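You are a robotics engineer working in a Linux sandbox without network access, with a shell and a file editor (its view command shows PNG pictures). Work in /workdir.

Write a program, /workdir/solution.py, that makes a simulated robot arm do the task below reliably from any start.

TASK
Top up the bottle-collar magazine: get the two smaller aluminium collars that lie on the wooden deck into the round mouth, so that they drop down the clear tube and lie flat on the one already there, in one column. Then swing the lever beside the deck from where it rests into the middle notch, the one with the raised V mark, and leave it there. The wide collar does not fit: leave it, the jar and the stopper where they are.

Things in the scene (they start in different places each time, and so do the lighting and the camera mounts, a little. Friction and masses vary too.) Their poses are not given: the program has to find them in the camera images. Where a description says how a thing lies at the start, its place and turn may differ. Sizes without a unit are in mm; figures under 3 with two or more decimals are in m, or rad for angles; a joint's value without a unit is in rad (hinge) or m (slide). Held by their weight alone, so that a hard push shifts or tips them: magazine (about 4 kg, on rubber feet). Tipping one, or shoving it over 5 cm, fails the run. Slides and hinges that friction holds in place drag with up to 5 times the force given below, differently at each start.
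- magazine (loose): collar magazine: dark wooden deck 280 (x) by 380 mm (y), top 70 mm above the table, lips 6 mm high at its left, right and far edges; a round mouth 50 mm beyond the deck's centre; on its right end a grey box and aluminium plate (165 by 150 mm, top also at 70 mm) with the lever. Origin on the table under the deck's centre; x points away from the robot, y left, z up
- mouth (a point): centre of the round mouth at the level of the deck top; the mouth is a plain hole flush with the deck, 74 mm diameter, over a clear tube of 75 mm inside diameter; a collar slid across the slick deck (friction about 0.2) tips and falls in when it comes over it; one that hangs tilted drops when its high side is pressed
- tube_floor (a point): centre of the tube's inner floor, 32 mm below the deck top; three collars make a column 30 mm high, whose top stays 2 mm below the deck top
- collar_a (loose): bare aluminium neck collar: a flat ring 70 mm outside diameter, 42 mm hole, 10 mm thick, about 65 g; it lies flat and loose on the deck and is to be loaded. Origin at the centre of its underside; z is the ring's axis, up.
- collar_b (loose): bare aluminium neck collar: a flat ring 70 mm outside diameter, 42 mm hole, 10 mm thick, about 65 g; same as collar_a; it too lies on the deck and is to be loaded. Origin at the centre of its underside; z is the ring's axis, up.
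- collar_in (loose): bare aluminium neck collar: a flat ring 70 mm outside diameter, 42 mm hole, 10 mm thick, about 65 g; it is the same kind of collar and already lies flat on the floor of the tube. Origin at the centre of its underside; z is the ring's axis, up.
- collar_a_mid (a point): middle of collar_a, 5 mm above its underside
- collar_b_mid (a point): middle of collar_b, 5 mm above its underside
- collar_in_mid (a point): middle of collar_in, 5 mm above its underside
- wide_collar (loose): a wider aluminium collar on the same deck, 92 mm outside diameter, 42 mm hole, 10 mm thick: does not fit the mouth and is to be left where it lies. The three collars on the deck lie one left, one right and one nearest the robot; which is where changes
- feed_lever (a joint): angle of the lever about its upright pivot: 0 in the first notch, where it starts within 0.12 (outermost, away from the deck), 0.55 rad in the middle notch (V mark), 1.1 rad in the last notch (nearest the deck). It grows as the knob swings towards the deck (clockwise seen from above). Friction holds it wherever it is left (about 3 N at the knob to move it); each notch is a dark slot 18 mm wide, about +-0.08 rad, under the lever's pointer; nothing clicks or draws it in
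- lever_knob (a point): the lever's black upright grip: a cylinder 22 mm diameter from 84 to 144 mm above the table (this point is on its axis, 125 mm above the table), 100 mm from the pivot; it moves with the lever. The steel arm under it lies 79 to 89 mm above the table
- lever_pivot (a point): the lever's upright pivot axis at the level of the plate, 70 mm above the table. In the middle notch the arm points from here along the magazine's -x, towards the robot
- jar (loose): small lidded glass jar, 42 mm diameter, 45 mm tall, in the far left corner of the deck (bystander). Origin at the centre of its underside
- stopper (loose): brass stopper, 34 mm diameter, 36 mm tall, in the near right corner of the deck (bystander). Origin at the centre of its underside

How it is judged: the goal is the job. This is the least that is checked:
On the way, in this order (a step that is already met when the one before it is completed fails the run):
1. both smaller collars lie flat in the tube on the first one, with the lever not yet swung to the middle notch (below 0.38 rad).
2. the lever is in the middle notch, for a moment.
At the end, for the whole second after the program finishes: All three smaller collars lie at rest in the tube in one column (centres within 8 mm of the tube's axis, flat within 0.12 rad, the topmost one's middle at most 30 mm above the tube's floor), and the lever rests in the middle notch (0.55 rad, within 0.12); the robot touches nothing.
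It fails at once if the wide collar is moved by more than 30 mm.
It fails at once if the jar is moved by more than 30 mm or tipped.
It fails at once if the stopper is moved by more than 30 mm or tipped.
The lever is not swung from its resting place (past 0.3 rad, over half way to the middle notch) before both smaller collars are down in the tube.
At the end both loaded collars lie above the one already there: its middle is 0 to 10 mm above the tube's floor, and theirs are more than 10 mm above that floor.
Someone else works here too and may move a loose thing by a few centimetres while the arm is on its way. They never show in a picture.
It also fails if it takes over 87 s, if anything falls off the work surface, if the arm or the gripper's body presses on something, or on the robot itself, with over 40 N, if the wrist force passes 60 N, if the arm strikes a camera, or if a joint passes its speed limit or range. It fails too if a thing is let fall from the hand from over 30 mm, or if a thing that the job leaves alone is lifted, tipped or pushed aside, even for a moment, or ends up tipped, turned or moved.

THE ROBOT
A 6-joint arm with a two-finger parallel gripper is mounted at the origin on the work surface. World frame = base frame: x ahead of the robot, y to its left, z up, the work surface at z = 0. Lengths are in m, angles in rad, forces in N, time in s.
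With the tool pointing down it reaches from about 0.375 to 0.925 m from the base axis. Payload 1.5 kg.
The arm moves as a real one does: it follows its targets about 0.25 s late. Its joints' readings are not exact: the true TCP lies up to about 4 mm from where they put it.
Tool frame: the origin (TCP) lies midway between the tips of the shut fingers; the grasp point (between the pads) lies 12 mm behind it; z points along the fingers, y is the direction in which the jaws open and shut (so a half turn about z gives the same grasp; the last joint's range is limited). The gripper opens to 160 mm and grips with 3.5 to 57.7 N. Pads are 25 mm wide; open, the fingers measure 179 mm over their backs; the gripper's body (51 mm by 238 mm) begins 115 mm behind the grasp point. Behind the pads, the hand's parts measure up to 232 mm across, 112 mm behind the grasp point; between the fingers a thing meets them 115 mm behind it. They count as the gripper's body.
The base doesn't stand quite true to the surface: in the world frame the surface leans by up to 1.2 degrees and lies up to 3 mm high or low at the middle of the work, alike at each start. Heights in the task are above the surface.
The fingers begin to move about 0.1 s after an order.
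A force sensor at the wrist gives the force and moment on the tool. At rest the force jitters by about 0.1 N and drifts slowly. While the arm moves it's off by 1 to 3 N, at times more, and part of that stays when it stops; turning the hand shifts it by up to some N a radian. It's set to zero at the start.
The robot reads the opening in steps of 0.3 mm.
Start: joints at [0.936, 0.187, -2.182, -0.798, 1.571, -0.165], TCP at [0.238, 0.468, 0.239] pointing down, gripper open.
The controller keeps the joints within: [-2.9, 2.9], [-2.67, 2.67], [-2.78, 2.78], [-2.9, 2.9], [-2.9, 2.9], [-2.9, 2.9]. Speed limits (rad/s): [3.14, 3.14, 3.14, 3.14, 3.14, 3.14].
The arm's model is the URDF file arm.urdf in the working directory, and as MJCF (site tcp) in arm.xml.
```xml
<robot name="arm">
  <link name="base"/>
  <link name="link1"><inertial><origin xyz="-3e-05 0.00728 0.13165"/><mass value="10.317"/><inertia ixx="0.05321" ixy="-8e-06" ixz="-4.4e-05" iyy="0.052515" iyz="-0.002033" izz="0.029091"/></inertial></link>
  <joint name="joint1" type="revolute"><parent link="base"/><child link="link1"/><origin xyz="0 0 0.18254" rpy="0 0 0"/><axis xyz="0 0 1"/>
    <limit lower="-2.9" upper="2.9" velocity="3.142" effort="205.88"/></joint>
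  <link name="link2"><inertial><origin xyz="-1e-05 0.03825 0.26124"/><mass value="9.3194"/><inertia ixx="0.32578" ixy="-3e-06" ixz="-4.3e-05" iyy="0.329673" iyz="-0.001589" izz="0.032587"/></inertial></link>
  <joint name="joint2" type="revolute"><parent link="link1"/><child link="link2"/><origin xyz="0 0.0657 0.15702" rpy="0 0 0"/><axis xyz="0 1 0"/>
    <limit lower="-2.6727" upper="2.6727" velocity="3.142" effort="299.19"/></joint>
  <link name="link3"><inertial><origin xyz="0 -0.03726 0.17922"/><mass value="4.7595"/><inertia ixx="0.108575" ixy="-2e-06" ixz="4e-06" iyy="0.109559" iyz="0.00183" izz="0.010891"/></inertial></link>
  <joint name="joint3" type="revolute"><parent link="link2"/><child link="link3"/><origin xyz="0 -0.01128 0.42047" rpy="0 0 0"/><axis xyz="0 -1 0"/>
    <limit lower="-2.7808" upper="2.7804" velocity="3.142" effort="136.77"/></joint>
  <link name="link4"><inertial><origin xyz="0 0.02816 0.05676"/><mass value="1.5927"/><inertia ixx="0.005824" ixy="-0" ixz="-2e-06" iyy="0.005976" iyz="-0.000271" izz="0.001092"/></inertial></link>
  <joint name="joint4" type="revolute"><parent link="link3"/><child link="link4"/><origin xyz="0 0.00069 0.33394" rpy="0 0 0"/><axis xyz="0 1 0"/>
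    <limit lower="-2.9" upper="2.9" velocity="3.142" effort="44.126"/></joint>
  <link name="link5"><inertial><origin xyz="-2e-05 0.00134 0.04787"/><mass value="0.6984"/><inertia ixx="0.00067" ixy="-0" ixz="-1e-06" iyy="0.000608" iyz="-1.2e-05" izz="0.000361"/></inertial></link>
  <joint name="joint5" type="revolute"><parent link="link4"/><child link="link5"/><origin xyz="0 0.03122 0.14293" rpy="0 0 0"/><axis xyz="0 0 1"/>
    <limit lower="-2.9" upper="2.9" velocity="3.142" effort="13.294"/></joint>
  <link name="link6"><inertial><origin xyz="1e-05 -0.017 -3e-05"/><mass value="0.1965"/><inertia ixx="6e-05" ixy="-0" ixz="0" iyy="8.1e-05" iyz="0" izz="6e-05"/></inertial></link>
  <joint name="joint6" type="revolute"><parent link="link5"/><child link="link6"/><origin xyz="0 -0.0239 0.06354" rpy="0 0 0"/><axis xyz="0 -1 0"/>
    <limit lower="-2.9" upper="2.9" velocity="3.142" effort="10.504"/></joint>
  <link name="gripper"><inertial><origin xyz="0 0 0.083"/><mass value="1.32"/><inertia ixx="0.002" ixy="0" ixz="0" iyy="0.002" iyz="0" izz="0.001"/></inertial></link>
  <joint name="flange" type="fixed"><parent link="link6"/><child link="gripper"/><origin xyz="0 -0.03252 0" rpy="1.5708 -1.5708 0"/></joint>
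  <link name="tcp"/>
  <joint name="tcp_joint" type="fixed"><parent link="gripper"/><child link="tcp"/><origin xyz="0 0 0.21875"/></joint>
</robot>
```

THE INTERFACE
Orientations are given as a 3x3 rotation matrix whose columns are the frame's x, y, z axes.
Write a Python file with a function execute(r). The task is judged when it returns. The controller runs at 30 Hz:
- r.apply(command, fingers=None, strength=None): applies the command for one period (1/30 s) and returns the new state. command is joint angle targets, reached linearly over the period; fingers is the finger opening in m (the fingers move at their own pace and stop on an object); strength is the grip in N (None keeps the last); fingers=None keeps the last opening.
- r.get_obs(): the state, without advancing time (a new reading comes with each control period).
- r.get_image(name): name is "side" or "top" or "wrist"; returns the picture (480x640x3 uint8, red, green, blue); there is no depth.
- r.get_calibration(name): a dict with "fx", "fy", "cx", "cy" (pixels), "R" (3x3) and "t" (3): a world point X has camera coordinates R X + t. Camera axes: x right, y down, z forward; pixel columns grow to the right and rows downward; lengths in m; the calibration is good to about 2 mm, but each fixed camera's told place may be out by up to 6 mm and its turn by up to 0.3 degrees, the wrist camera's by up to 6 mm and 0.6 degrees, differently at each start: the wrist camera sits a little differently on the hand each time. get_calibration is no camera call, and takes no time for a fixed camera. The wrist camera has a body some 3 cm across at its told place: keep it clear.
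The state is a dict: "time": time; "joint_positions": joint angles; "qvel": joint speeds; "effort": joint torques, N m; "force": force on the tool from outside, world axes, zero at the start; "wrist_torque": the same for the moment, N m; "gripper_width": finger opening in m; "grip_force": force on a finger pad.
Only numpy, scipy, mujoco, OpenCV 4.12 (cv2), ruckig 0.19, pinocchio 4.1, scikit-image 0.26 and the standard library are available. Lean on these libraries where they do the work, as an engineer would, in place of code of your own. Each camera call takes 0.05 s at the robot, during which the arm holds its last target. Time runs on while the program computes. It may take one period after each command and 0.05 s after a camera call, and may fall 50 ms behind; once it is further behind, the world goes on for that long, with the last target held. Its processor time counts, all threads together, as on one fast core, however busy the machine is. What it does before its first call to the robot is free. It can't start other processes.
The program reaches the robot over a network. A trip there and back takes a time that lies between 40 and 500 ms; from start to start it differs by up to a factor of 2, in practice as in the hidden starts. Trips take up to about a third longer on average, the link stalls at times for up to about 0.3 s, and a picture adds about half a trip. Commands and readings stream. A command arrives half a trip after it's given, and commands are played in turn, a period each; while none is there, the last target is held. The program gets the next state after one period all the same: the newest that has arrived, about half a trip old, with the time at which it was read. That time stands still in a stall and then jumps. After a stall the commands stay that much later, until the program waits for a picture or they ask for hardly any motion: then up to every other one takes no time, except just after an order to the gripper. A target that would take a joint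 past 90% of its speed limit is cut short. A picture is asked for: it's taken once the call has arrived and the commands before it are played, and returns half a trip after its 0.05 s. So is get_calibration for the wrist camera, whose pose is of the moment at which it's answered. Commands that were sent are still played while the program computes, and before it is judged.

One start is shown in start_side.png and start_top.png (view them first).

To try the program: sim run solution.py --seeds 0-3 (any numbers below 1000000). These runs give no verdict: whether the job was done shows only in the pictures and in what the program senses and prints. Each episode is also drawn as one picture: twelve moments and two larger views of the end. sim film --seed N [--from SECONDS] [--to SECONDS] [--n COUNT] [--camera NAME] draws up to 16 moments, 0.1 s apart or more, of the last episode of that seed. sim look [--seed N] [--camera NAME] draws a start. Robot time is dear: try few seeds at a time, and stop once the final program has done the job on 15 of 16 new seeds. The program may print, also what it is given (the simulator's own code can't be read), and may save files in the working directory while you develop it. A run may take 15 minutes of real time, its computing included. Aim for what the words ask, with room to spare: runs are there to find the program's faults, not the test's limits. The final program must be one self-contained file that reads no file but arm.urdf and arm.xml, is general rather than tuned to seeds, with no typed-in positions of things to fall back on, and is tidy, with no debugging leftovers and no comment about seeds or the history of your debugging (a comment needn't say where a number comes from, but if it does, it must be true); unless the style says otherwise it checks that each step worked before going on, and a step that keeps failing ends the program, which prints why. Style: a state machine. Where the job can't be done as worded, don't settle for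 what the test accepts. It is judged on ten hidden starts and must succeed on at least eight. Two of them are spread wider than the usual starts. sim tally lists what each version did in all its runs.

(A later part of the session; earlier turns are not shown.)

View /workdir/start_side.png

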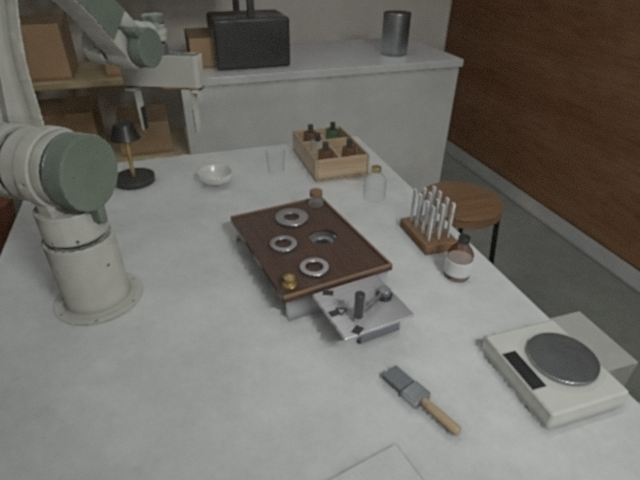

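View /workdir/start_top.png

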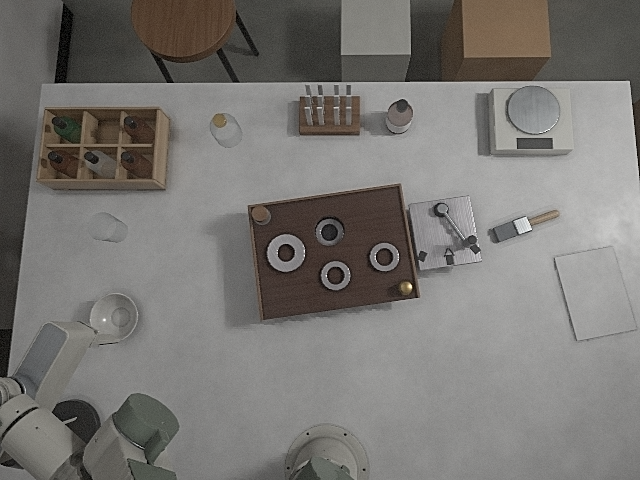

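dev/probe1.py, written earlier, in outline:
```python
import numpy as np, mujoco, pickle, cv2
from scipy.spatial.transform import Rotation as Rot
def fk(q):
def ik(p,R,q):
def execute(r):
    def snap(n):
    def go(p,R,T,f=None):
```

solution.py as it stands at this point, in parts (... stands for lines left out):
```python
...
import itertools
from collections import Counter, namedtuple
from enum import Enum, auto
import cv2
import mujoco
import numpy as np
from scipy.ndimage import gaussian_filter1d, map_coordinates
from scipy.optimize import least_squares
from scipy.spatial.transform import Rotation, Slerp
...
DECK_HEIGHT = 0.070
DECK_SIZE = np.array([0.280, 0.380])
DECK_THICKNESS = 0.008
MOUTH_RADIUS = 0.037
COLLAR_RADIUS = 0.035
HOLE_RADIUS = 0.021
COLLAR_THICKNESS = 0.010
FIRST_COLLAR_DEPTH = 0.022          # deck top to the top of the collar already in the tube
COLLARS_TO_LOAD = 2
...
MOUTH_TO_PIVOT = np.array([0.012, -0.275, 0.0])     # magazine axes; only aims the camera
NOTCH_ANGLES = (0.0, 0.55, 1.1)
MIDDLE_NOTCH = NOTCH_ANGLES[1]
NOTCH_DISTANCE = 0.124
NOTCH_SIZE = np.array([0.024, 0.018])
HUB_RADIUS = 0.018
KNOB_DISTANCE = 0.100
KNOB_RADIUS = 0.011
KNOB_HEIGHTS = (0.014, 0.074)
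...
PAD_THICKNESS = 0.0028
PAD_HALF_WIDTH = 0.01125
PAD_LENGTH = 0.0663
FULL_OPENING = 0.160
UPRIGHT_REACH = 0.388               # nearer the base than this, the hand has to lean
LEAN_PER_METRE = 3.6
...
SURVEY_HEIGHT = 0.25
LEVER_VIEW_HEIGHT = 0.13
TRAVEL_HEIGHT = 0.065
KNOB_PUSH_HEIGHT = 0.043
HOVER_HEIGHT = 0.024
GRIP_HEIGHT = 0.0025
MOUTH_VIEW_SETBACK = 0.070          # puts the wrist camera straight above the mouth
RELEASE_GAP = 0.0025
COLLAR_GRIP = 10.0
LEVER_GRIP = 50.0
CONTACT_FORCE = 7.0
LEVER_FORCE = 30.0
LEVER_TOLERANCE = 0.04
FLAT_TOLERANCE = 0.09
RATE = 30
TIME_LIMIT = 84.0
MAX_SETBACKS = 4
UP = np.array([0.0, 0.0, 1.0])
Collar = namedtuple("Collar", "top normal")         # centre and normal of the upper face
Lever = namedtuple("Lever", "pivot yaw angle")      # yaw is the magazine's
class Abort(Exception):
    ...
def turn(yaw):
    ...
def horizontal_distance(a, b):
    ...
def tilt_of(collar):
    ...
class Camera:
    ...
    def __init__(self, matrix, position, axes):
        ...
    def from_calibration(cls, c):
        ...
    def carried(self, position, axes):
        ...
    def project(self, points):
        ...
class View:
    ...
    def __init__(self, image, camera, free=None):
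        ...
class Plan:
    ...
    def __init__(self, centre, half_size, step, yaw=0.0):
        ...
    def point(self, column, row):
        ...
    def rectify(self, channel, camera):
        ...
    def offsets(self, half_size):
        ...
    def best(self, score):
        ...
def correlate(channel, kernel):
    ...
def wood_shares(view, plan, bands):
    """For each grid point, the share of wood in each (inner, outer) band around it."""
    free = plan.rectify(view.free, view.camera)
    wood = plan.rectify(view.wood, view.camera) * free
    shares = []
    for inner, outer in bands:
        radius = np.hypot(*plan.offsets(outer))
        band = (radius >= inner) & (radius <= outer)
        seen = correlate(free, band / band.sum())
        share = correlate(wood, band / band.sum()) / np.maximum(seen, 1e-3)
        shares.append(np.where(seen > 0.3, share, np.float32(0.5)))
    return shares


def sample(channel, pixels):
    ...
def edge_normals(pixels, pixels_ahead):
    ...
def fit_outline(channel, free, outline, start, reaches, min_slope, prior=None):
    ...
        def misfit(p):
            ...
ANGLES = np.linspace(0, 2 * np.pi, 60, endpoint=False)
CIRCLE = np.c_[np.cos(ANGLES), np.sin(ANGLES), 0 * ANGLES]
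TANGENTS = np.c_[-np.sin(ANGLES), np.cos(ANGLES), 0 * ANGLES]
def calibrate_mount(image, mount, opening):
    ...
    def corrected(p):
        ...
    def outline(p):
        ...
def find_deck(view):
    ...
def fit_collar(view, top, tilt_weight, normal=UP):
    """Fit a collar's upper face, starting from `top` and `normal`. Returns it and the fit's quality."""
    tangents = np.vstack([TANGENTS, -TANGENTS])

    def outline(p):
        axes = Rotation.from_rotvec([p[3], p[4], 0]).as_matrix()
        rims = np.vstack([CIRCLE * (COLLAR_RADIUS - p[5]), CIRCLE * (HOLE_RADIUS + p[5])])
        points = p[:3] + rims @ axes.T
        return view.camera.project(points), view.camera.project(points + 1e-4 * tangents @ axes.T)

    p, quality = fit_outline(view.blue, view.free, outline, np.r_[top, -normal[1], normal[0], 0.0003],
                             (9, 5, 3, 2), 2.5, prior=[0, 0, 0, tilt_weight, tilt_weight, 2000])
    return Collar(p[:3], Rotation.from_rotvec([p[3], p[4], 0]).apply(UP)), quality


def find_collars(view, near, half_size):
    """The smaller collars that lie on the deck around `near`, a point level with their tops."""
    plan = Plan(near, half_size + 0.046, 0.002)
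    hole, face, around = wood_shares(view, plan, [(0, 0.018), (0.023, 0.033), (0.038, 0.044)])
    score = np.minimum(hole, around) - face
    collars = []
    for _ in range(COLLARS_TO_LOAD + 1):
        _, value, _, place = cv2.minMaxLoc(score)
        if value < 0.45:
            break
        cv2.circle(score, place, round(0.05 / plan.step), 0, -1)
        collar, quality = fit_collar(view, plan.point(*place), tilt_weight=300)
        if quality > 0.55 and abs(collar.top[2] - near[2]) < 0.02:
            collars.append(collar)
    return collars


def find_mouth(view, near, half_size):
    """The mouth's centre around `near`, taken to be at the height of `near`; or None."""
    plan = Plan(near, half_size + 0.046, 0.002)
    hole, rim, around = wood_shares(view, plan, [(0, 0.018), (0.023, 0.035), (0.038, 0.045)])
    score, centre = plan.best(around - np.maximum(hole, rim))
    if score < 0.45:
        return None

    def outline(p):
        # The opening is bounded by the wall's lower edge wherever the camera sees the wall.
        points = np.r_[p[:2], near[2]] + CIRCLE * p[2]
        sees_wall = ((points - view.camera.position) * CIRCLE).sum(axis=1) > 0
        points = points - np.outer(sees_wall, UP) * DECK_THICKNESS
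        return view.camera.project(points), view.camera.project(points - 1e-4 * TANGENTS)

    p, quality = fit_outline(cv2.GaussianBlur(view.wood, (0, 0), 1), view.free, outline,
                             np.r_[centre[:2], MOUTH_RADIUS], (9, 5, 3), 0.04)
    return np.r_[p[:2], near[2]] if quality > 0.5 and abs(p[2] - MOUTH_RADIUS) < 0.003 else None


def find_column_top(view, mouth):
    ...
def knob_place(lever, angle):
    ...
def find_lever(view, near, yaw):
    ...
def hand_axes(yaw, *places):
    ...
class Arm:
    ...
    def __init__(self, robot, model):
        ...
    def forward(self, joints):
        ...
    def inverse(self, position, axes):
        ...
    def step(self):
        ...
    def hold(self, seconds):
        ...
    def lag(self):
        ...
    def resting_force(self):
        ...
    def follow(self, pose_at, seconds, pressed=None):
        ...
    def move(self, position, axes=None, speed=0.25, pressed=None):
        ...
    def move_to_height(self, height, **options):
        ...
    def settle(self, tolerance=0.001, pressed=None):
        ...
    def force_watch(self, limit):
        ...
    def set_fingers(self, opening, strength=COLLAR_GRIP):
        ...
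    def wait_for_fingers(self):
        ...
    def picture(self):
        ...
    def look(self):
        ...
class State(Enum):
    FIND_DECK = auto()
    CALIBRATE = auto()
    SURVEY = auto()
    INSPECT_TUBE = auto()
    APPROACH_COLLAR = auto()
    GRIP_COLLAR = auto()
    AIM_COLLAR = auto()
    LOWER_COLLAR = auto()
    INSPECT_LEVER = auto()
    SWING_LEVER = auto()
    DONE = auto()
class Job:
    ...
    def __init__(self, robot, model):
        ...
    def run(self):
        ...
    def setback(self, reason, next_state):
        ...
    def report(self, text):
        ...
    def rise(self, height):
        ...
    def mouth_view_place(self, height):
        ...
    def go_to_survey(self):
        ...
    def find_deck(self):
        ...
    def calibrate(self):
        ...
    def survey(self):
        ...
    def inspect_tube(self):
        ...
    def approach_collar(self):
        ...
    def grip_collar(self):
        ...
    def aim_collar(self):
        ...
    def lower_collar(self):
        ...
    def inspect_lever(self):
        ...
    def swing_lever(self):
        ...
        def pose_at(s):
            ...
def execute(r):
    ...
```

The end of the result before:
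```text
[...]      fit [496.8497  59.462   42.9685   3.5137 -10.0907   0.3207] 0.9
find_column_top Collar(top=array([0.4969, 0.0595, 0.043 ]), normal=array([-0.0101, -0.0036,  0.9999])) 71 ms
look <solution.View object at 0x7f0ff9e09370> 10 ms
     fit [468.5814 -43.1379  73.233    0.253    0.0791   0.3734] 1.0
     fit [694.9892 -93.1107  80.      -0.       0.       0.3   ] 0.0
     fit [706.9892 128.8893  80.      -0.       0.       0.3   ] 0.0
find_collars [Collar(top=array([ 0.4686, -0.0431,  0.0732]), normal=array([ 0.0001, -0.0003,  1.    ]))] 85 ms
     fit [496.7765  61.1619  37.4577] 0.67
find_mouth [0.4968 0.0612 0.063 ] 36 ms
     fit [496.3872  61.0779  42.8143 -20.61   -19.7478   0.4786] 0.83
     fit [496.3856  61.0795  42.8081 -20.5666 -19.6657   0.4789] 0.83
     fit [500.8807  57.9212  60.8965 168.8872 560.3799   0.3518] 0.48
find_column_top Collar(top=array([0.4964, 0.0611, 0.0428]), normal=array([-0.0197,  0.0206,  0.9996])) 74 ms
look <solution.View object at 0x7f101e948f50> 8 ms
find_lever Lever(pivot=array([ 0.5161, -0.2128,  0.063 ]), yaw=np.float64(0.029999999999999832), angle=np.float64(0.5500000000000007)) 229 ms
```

```bash
cd /workdir; python - <<'E'
s=open('solution.py').read()
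s=s.replace('''    """For each grid point, the share of wood in each (inner, outer) band around it."""''','''    """For each grid point, the share of wood in each (inner, outer) band around it; NaN if hidden."""''')
s=s.replace("share, np.float32(0.5)))","share, np.float32(np.nan)))")
s=s.replace("score = np.minimum(hole, around) - face","score = np.nan_to_num(np.minimum(hole, around) - face)")
s=s.replace("plan.best(around - np.maximum(hole, rim))","plan.best(np.nan_to_num(around - np.maximum(hole, rim)))")
s=s.replace('''    return Collar(p[:3], Rotation.from_rotvec([p[3], p[4], 0]).apply(UP)), quality
''','''    right_width = abs(p[5]) < 0.0012
    return Collar(p[:3], Rotation.from_rotvec([p[3], p[4], 0]).apply(UP)), quality if right_width else 0.0
''')
open('solution.py','w').write(s)
E
cat > dev/rec.py <<'E'
import sys,pickle,time,os,importlib.util
import numpy as np
def load():
    sp=importlib.util.spec_from_file_location('solution','/workdir/solution.py');S=importlib.util.module_from_spec(sp);sys.modules['solution']=S;sp.loader.exec_module(S);return S
class Rec:
    def __init__(s,r):s.r=r;s.log=[];s.shots=[];s.cal={};s.job=None
    def name(s):return s.job.state.name if s.job else ''
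    def apply(s,q,fingers=None,strength=None):
        o=s.r.apply(q,fingers=fingers,strength=strength);s.log.append((s.name(),np.array(q),fingers,o));return o
    def get_obs(s):return s.r.get_obs()
    def get_calibration(s,n):c=s.r.get_calibration(n);s.cal[n]=(c,s.r.get_obs());return c
    def get_image(s,n):
        im=s.r.get_image(n);j=s.job;s.shots.append(dict(state=s.name(),cam=n,im=im,obs=s.r.get_obs(),mouth=None if j.mouth is None else j.mouth.copy(),centre=None if j.centre is None else j.centre.copy(),yaw=j.yaw,mount=(j.arm.mount.matrix,j.arm.mount.position,j.arm.mount.axes)));return im
def run(r,S,Job=None):
    np.set_printoptions(precision=1,suppress=True,linewidth=150)
    R=Rec(r);job=(Job or S.Job)(R,S.mujoco.MjModel.from_xml_path('arm.xml'));R.job=job;m0=job.arm.mount
    try:
        job.run();job.report('SUCCESS')
    except S.Abort as e:job.report(f'ABORT {e}')
    finally:
        print('mount',m0.position*1e3,(job.arm.mount.position-m0.position)*1e3,S.Rotation.from_matrix(job.arm.mount.axes@m0.axes.T).as_rotvec()*1e3)
        n=len([f for f in os.listdir('data') if f.startswith('r')]);pickle.dump((R.shots,R.log,R.cal),open(f'data/r{n:03d}.pkl','wb'));print('saved',n)
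def verbose(S):
    class J(S.Job):
        def grip_collar(s):
            t=s.collars[0].top;n=super().grip_collar();s.report(f"top {t*1e3} width {s.arm.state['gripper_width']*1e3:.1f} grip {s.arm.state['grip_force']:.1f}");return n
        def aim_collar(s):
            m=s.mouth;n=super().aim_collar()
            if s.held:s.report(f"held {s.held.top*1e3} n {s.held.normal[:2]*1e3} mouth {s.mouth*1e3} d {(s.mouth-m)[:2]*1e3}")
            return n
    return J
E
cat > dev/touch.py <<'E'
import sys;sys.path.insert(0,'/workdir/dev')
import rec,numpy as np
S=rec.load()
class J(rec.verbose(S)):
    done=False
    def grip_collar(s):
        if not s.done:
            s.done=True;a=s.arm;top=s.collars[0].top;deck=top[2]-.01
            a.move(top+.004*S.UP,speed=.03);a.move_to_height(deck+.005,speed=.006);a.settle(.0003);f0=a.resting_force()
            for h in np.arange(.004,-.006,-.001):
                a.move_to_height(deck+h);a.hold(.6);f=a.resting_force()-f0
                print('h',round(h*1e3,1),'read',round((a.forward(a.state['joint_positions'])[0][2]-deck)*1e3,2),f)
                if f[2]>8:break
            a.move_to_height(deck+S.HOVER_HEIGHT);a.settle()
        return super().grip_collar()
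def execute(r):rec.run(r,S,J)
E
sim run dev/touch.py --seeds 3
```

```text
seed 3: ran (25.1 s, 0.07 s of it while the program computed)
  peaks (forces smoothed over 0.04 s; joint_speed as a share of its limit): {'wrist_N': 22.04, 'joint_speed': 0.45}
  printed:
      5.4 s INSPECT_TUBE: column 1.00 collars high, top tilted by 0.004 rad
    h 4.0 read 4.76 [-4.2  0.9  9.7]
     13.1 s GRIP_COLLAR: the fingers met something on the way into the hole
     13.1 s GRIP_COLLAR: top [469.8 -43.5  74.8] width 0.3 grip 2.9
     16.6 s GRIP_COLLAR: the fingers met something on the way into the hole
     16.6 s GRIP_COLLAR: top [469.8 -43.4  74.8] width 0.3 grip 4.9
     20.2 s GRIP_COLLAR: the fingers met something on the way into the hole
     20.2 s GRIP_COLLAR: top [469.8 -43.4  74.8] width 0.3 grip 3.1
     23.7 s GRIP_COLLAR: the fingers met something on the way into the hole
     23.7 s GRIP_COLLAR: ABORT it keeps failing: the fingers met something on the way into the hole
    mount [  77.8  -12.7 -200.2] [-1.4 -1.7  5.1] [-3.8  3.8 -0.6]
    saved 0
seed 3 drawn, picture: /workdir/pics/film_2_3.png
1 run
```

```bash
cd /workdir; cat > dev/show.py <<'E'
import sys,pickle,cv2,numpy as np
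sh,log,cal=pickle.load(open(f'data/r{int(sys.argv[1]):03d}.pkl','rb'))
if len(sys.argv)>2: sh=[sh[int(k)] for k in sys.argv[2:]]
i=[cv2.putText(x['im'][...,::-1].copy(),f"{k} {x['state']} {x['obs']['time']:.1f}",(5,20),0,.6,(0,0,255),2) for k,x in enumerate(sh)]
while len(i)%3:i.append(i[0]*0)
cv2.imwrite('z.png',cv2.vconcat([cv2.hconcat(i[k:k+3]) for k in range(0,len(i),3)]))
E
cat > dev/tr.py <<'E'
import sys,pickle,numpy as np
sys.path.insert(0,'dev');from probe1 import fk
np.set_printoptions(precision=1,suppress=True,linewidth=170)
sh,log,cal=pickle.load(open(f'data/r{int(sys.argv[1]):03d}.pkl','rb'))
a,b,k=float(sys.argv[2]),float(sys.argv[3]),int(sys.argv[4])
for n,q,f,o in log[::k]:
    if a<o['time']<b:print(f"{o['time']:.2f}",n[:8],fk(q)[0]*1e3,fk(o['joint_positions'])[0]*1e3,o['force'],f"{o['gripper_width']*1e3:.1f} {o['grip_force']:.1f}")
E
python dev/show.py 0 1 2 3 4 5 6; python dev/tr.py 0 7 17 4
```

View /workdir/z.png

```text
7.03 APPROACH [470.4 -45.2  85.1] [470.8 -45.   86.3] [-0.2 -0.5 -0.5] 0.3 0.0
7.38 GRIP_COL [470.2 -44.8  83.5] [470.6 -45.2  85.4] [-0.3 -0.5 -0.2] 0.3 0.0
7.51 GRIP_COL [469.8 -43.7  79.6] [470.6 -45.2  85.3] [-0.2 -0.5 -0.6] 0.3 0.0
7.64 GRIP_COL [469.8 -43.5  78.8] [470.7 -45.2  84.3] [-0.2 -0.5 -0.2] 0.3 0.0
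7.77 GRIP_COL [469.8 -43.5  78.4] [470.  -45.   81.5] [-0.1 -0.6 -0.5] 0.3 0.0
7.91 GRIP_COL [469.8 -43.5  77.6] [469.6 -44.2  79.4] [-0.1 -0.4 -0.5] 0.3 0.0
8.03 GRIP_COL [469.8 -43.5  76.7] [469.8 -43.8  78.9] [-0.1 -0.5 -0.3] 0.3 0.0
8.18 GRIP_COL [469.8 -43.5  75.5] [469.9 -43.6  78.2] [-0.1 -0.5 -0.5] 0.3 0.0
8.31 GRIP_COL [469.8 -43.5  74.3] [469.9 -43.5  77.3] [-0.2 -0.4 -0.3] 0.3 0.0
8.44 GRIP_COL [469.8 -43.5  73.1] [469.8 -43.5  76.2] [-0.  -0.3 -0.3] 0.3 0.0
8.57 GRIP_COL [469.8 -43.5  72. ] [469.8 -43.5  75. ] [ 0.  -0.4 -0.5] 0.3 0.0
8.70 GRIP_COL [469.8 -43.5  71. ] [469.8 -43.5  73.9] [-0.1 -0.3 -0.5] 0.3 0.0
8.84 GRIP_COL [469.8 -43.5  70.3] [469.8 -43.5  72.7] [-0.3 -0.2 -0.5] 0.3 0.0
8.97 GRIP_COL [469.8 -43.5  69.9] [469.8 -43.5  71.6] [ 0.  -0.3 -0.3] 0.3 0.0
9.11 GRIP_COL [469.8 -43.5  69.8] [469.8 -43.5  70.8] [-0.  -0.1 -0.5] 0.3 0.0
9.24 GRIP_COL [469.8 -43.5  69.8] [469.8 -43.5  70.2] [-0.2 -0.3 -0.4] 0.3 0.0
9.37 GRIP_COL [469.8 -43.5  69.8] [469.8 -43.5  70. ] [-0.3 -0.3 -0.4] 0.3 0.0
9.51 GRIP_COL [469.8 -43.5  69.7] [469.8 -43.5  69.9] [-0.1 -0.2 -0.4] 0.3 0.0
9.64 GRIP_COL [469.8 -43.5  69.1] [469.8 -43.5  69.9] [-0.3 -0.2 -0.4] 0.3 0.0
9.78 GRIP_COL [469.8 -43.5  68.8] [469.8 -43.5  69.8] [-0.2 -0.3 -0.2] 0.3 0.0
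9.91 GRIP_COL [469.8 -43.5  68.8] [470.  -43.5  69.6] [-1.8  0.   3.8] 0.3 2.0
10.04 GRIP_COL [469.8 -43.5  68.8] [470.1 -43.5  69.6] [-4.5  0.7  8.7] 0.3 4.6
10.18 GRIP_COL [469.8 -43.5  68.8] [470.2 -43.5  69.6] [-4.   0.6  8.7] 0.3 4.6
10.31 GRIP_COL [469.8 -43.5  68.8] [470.2 -43.6  69.6] [-4.4  0.5  9.2] 0.3 4.8
10.44 GRIP_COL [469.8 -43.5  68.8] [470.2 -43.6  69.6] [-4.5  0.6  9.2] 0.3 4.8
10.57 GRIP_COL [469.7 -43.5  74. ] [470.2 -43.5  69.6] [-4.5  0.7  9.3] 0.3 4.8
10.71 GRIP_COL [469.7 -43.5  86.3] [470.2 -43.6  69.6] [-4.4  0.6  9.3] 0.3 4.8
10.83 GRIP_COL [469.8 -43.5  88.8] [468.2 -43.1  70.4] [-1.2  0.  -1.8] 0.3 0.0
10.97 GRIP_COL [469.8 -43.5  88.8] [469.  -43.2  79.5] [-0.2 -0.3 -0.3] 0.3 0.0
11.11 GRIP_COL [469.8 -43.5  88.8] [470.3 -43.5  86.6] [-0.  -0.4 -0.1] 0.3 0.0
11.23 GRIP_COL [469.8 -43.5  88.8] [469.7 -43.4  87.8] [-0.2 -0.5 -0.4] 0.3 0.0
11.38 GRIP_COL [469.8 -43.5  88.8] [469.5 -43.3  88.1] [-0.1 -0.3 -0.6] 0.3 0.0
11.51 GRIP_COL [469.8 -43.5  86.5] [469.5 -43.3  88.4] [-0.2 -0.3 -0.7] 0.3 0.0
11.64 GRIP_COL [469.8 -43.5  81. ] [469.6 -43.4  88.6] [-0.2 -0.3 -0.6] 0.3 0.0
11.78 GRIP_COL [469.8 -43.5  79.7] [470.3 -43.5  87.9] [-0.1 -0.4 -0.2] 0.3 0.0
11.91 GRIP_COL [469.8 -43.5  78.6] [470.4 -43.6  83.9] [ 0.2 -0.5 -0.7] 0.3 0.0
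12.03 GRIP_COL [469.8 -43.5  76.8] [470.  -43.5  81. ] [-0.1 -0.4 -0.7] 0.3 0.0
12.18 GRIP_COL [469.8 -43.5  74.5] [470.  -43.5  79.5] [ 0.  -0.3 -0.2] 0.3 0.0
12.31 GRIP_COL [469.8 -43.5  72.1] [470.  -43.5  77.9] [-0.1 -0.3 -0.2] 0.3 0.0
12.44 GRIP_COL [469.8 -43.5  69.9] [469.9 -43.4  75.8] [-0.  -0.5 -0.4] 0.3 0.0
12.57 GRIP_COL [469.8 -43.5  68.2] [469.9 -43.4  73.4] [ 0.  -0.2 -0.4] 0.3 0.0
12.71 GRIP_COL [469.8 -43.5  67.4] [469.8 -43.4  71.2] [-0.1 -0.2 -0.5] 0.3 0.0
12.84 GRIP_COL [469.8 -43.5  67.3] [470.  -43.5  69.6] [-3.4  0.5  6.8] 0.3 3.5
12.97 GRIP_COL [469.8 -43.5  76.3] [470.8 -43.7  69.5] [-7.1  1.5 16.3] 0.3 8.4
13.11 GRIP_COL [469.8 -43.5  88.1] [470.9 -43.7  69.6] [-6.6  1.1 15.2] 0.3 7.9
13.24 APPROACH [469.8 -43.5  95.2] [467.7 -42.8  71.3] [-1.5 -0.1 -2.2] 0.3 0.0
13.37 APPROACH [469.8 -43.5 114.4] [469.6 -43.3  81.3] [ 0.3 -0.4  0.4] 0.3 0.0
13.51 APPROACH [469.8 -43.5 129. ] [469.  -43.2  90.5] [ 0.2  0.1 -1.5] 0.3 0.0
13.64 APPROACH [469.7 -43.5 125.6] [469.  -43.2 104.8] [ 0.2 -0.4 -0.7] 0.3 0.0
13.77 APPROACH [469.8 -43.5 111.4] [470.4 -43.5 119.6] [-0.6 -0.9  1. ] 0.3 0.0
13.91 APPROACH [469.8 -43.5  96. ] [470.9 -43.7 124.6] [ 0.2 -0.3  0.6] 0.3 0.0
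14.04 APPROACH [469.8 -43.5  88.8] [471.  -43.8 116.7] [-0.5 -0.1  0.7] 0.3 0.0
14.18 APPROACH [469.8 -43.5  88.8] [469.5 -43.4 102.7] [ 0.1 -0.5 -0.7] 0.3 0.0
14.31 APPROACH [469.8 -43.5  88.8] [468.7 -43.2  92.7] [ 0.  -0.2 -1.4] 0.3 0.0
14.44 APPROACH [469.8 -43.5  88.8] [469.5 -43.4  90.2] [ 0.  -0.4 -0.6] 0.3 0.0
14.57 APPROACH [469.8 -43.5  88.8] [470.1 -43.5  89.8] [-0.2 -0.4 -0.4] 0.3 0.0
14.93 GRIP_COL [469.8 -43.5  88.8] [469.9 -43.5  89.1] [-0.3 -0.4 -0.5] 0.3 0.0
15.06 GRIP_COL [469.8 -43.4  85. ] [469.8 -43.5  89. ] [-0.3 -0.4 -0.3] 0.3 0.0
15.19 GRIP_COL [469.8 -43.4  80.1] [469.9 -43.5  88.8] [-0.1 -0.3 -0.2] 0.3 0.0
15.32 GRIP_COL [469.8 -43.4  79.4] [470.2 -43.5  86.7] [-0.2 -0.3 -0. ] 0.3 0.0
15.46 GRIP_COL [469.8 -43.4  78.1] [469.5 -43.4  82.3] [-0.1 -0.4 -0.8] 0.3 0.0
15.59 GRIP_COL [469.8 -43.4  76.2] [469.5 -43.4  80.2] [-0.1 -0.5 -0.6] 0.3 0.0
15.72 GRIP_COL [469.8 -43.4  73.8] [469.9 -43.5  79.1] [ 0.2 -0.5 -0.4] 0.3 0.0
15.86 GRIP_COL [469.8 -43.4  71.4] [469.9 -43.5  77.3] [-0.1 -0.4 -0.5] 0.3 0.0
15.99 GRIP_COL [469.8 -43.4  69.3] [469.9 -43.5  75.1] [ 0.1 -0.5 -0.5] 0.3 0.0
16.12 GRIP_COL [469.8 -43.4  67.8] [469.8 -43.4  72.8] [-0.1 -0.5 -0.5] 0.3 0.0
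16.26 GRIP_COL [469.8 -43.4  67.3] [469.8 -43.4  70.6] [-0.  -0.4 -0. ] 0.3 0.0
16.39 GRIP_COL [469.8 -43.4  68. ] [470.3 -43.5  69.6] [-5.   0.5 10.8] 0.3 5.6
16.52 GRIP_COL [469.8 -43.4  79.8] [470.9 -43.7  69.5] [-8.7  1.6 19. ] 0.3 9.7
16.65 GRIP_COL [469.8 -43.4  88.8] [470.9 -43.7  69.6] [-2.8  0.3  9.3] 0.3 4.9
16.79 APPROACH [469.8 -43.4  99.4] [468.1 -42.8  73.7] [ 0.1  0.4 -1.4] 0.3 0.0
16.93 APPROACH [469.8 -43.4 119.1] [469.8 -43.4  84. ] [-0.   0.4 -0. ] 0.3 0.0
```

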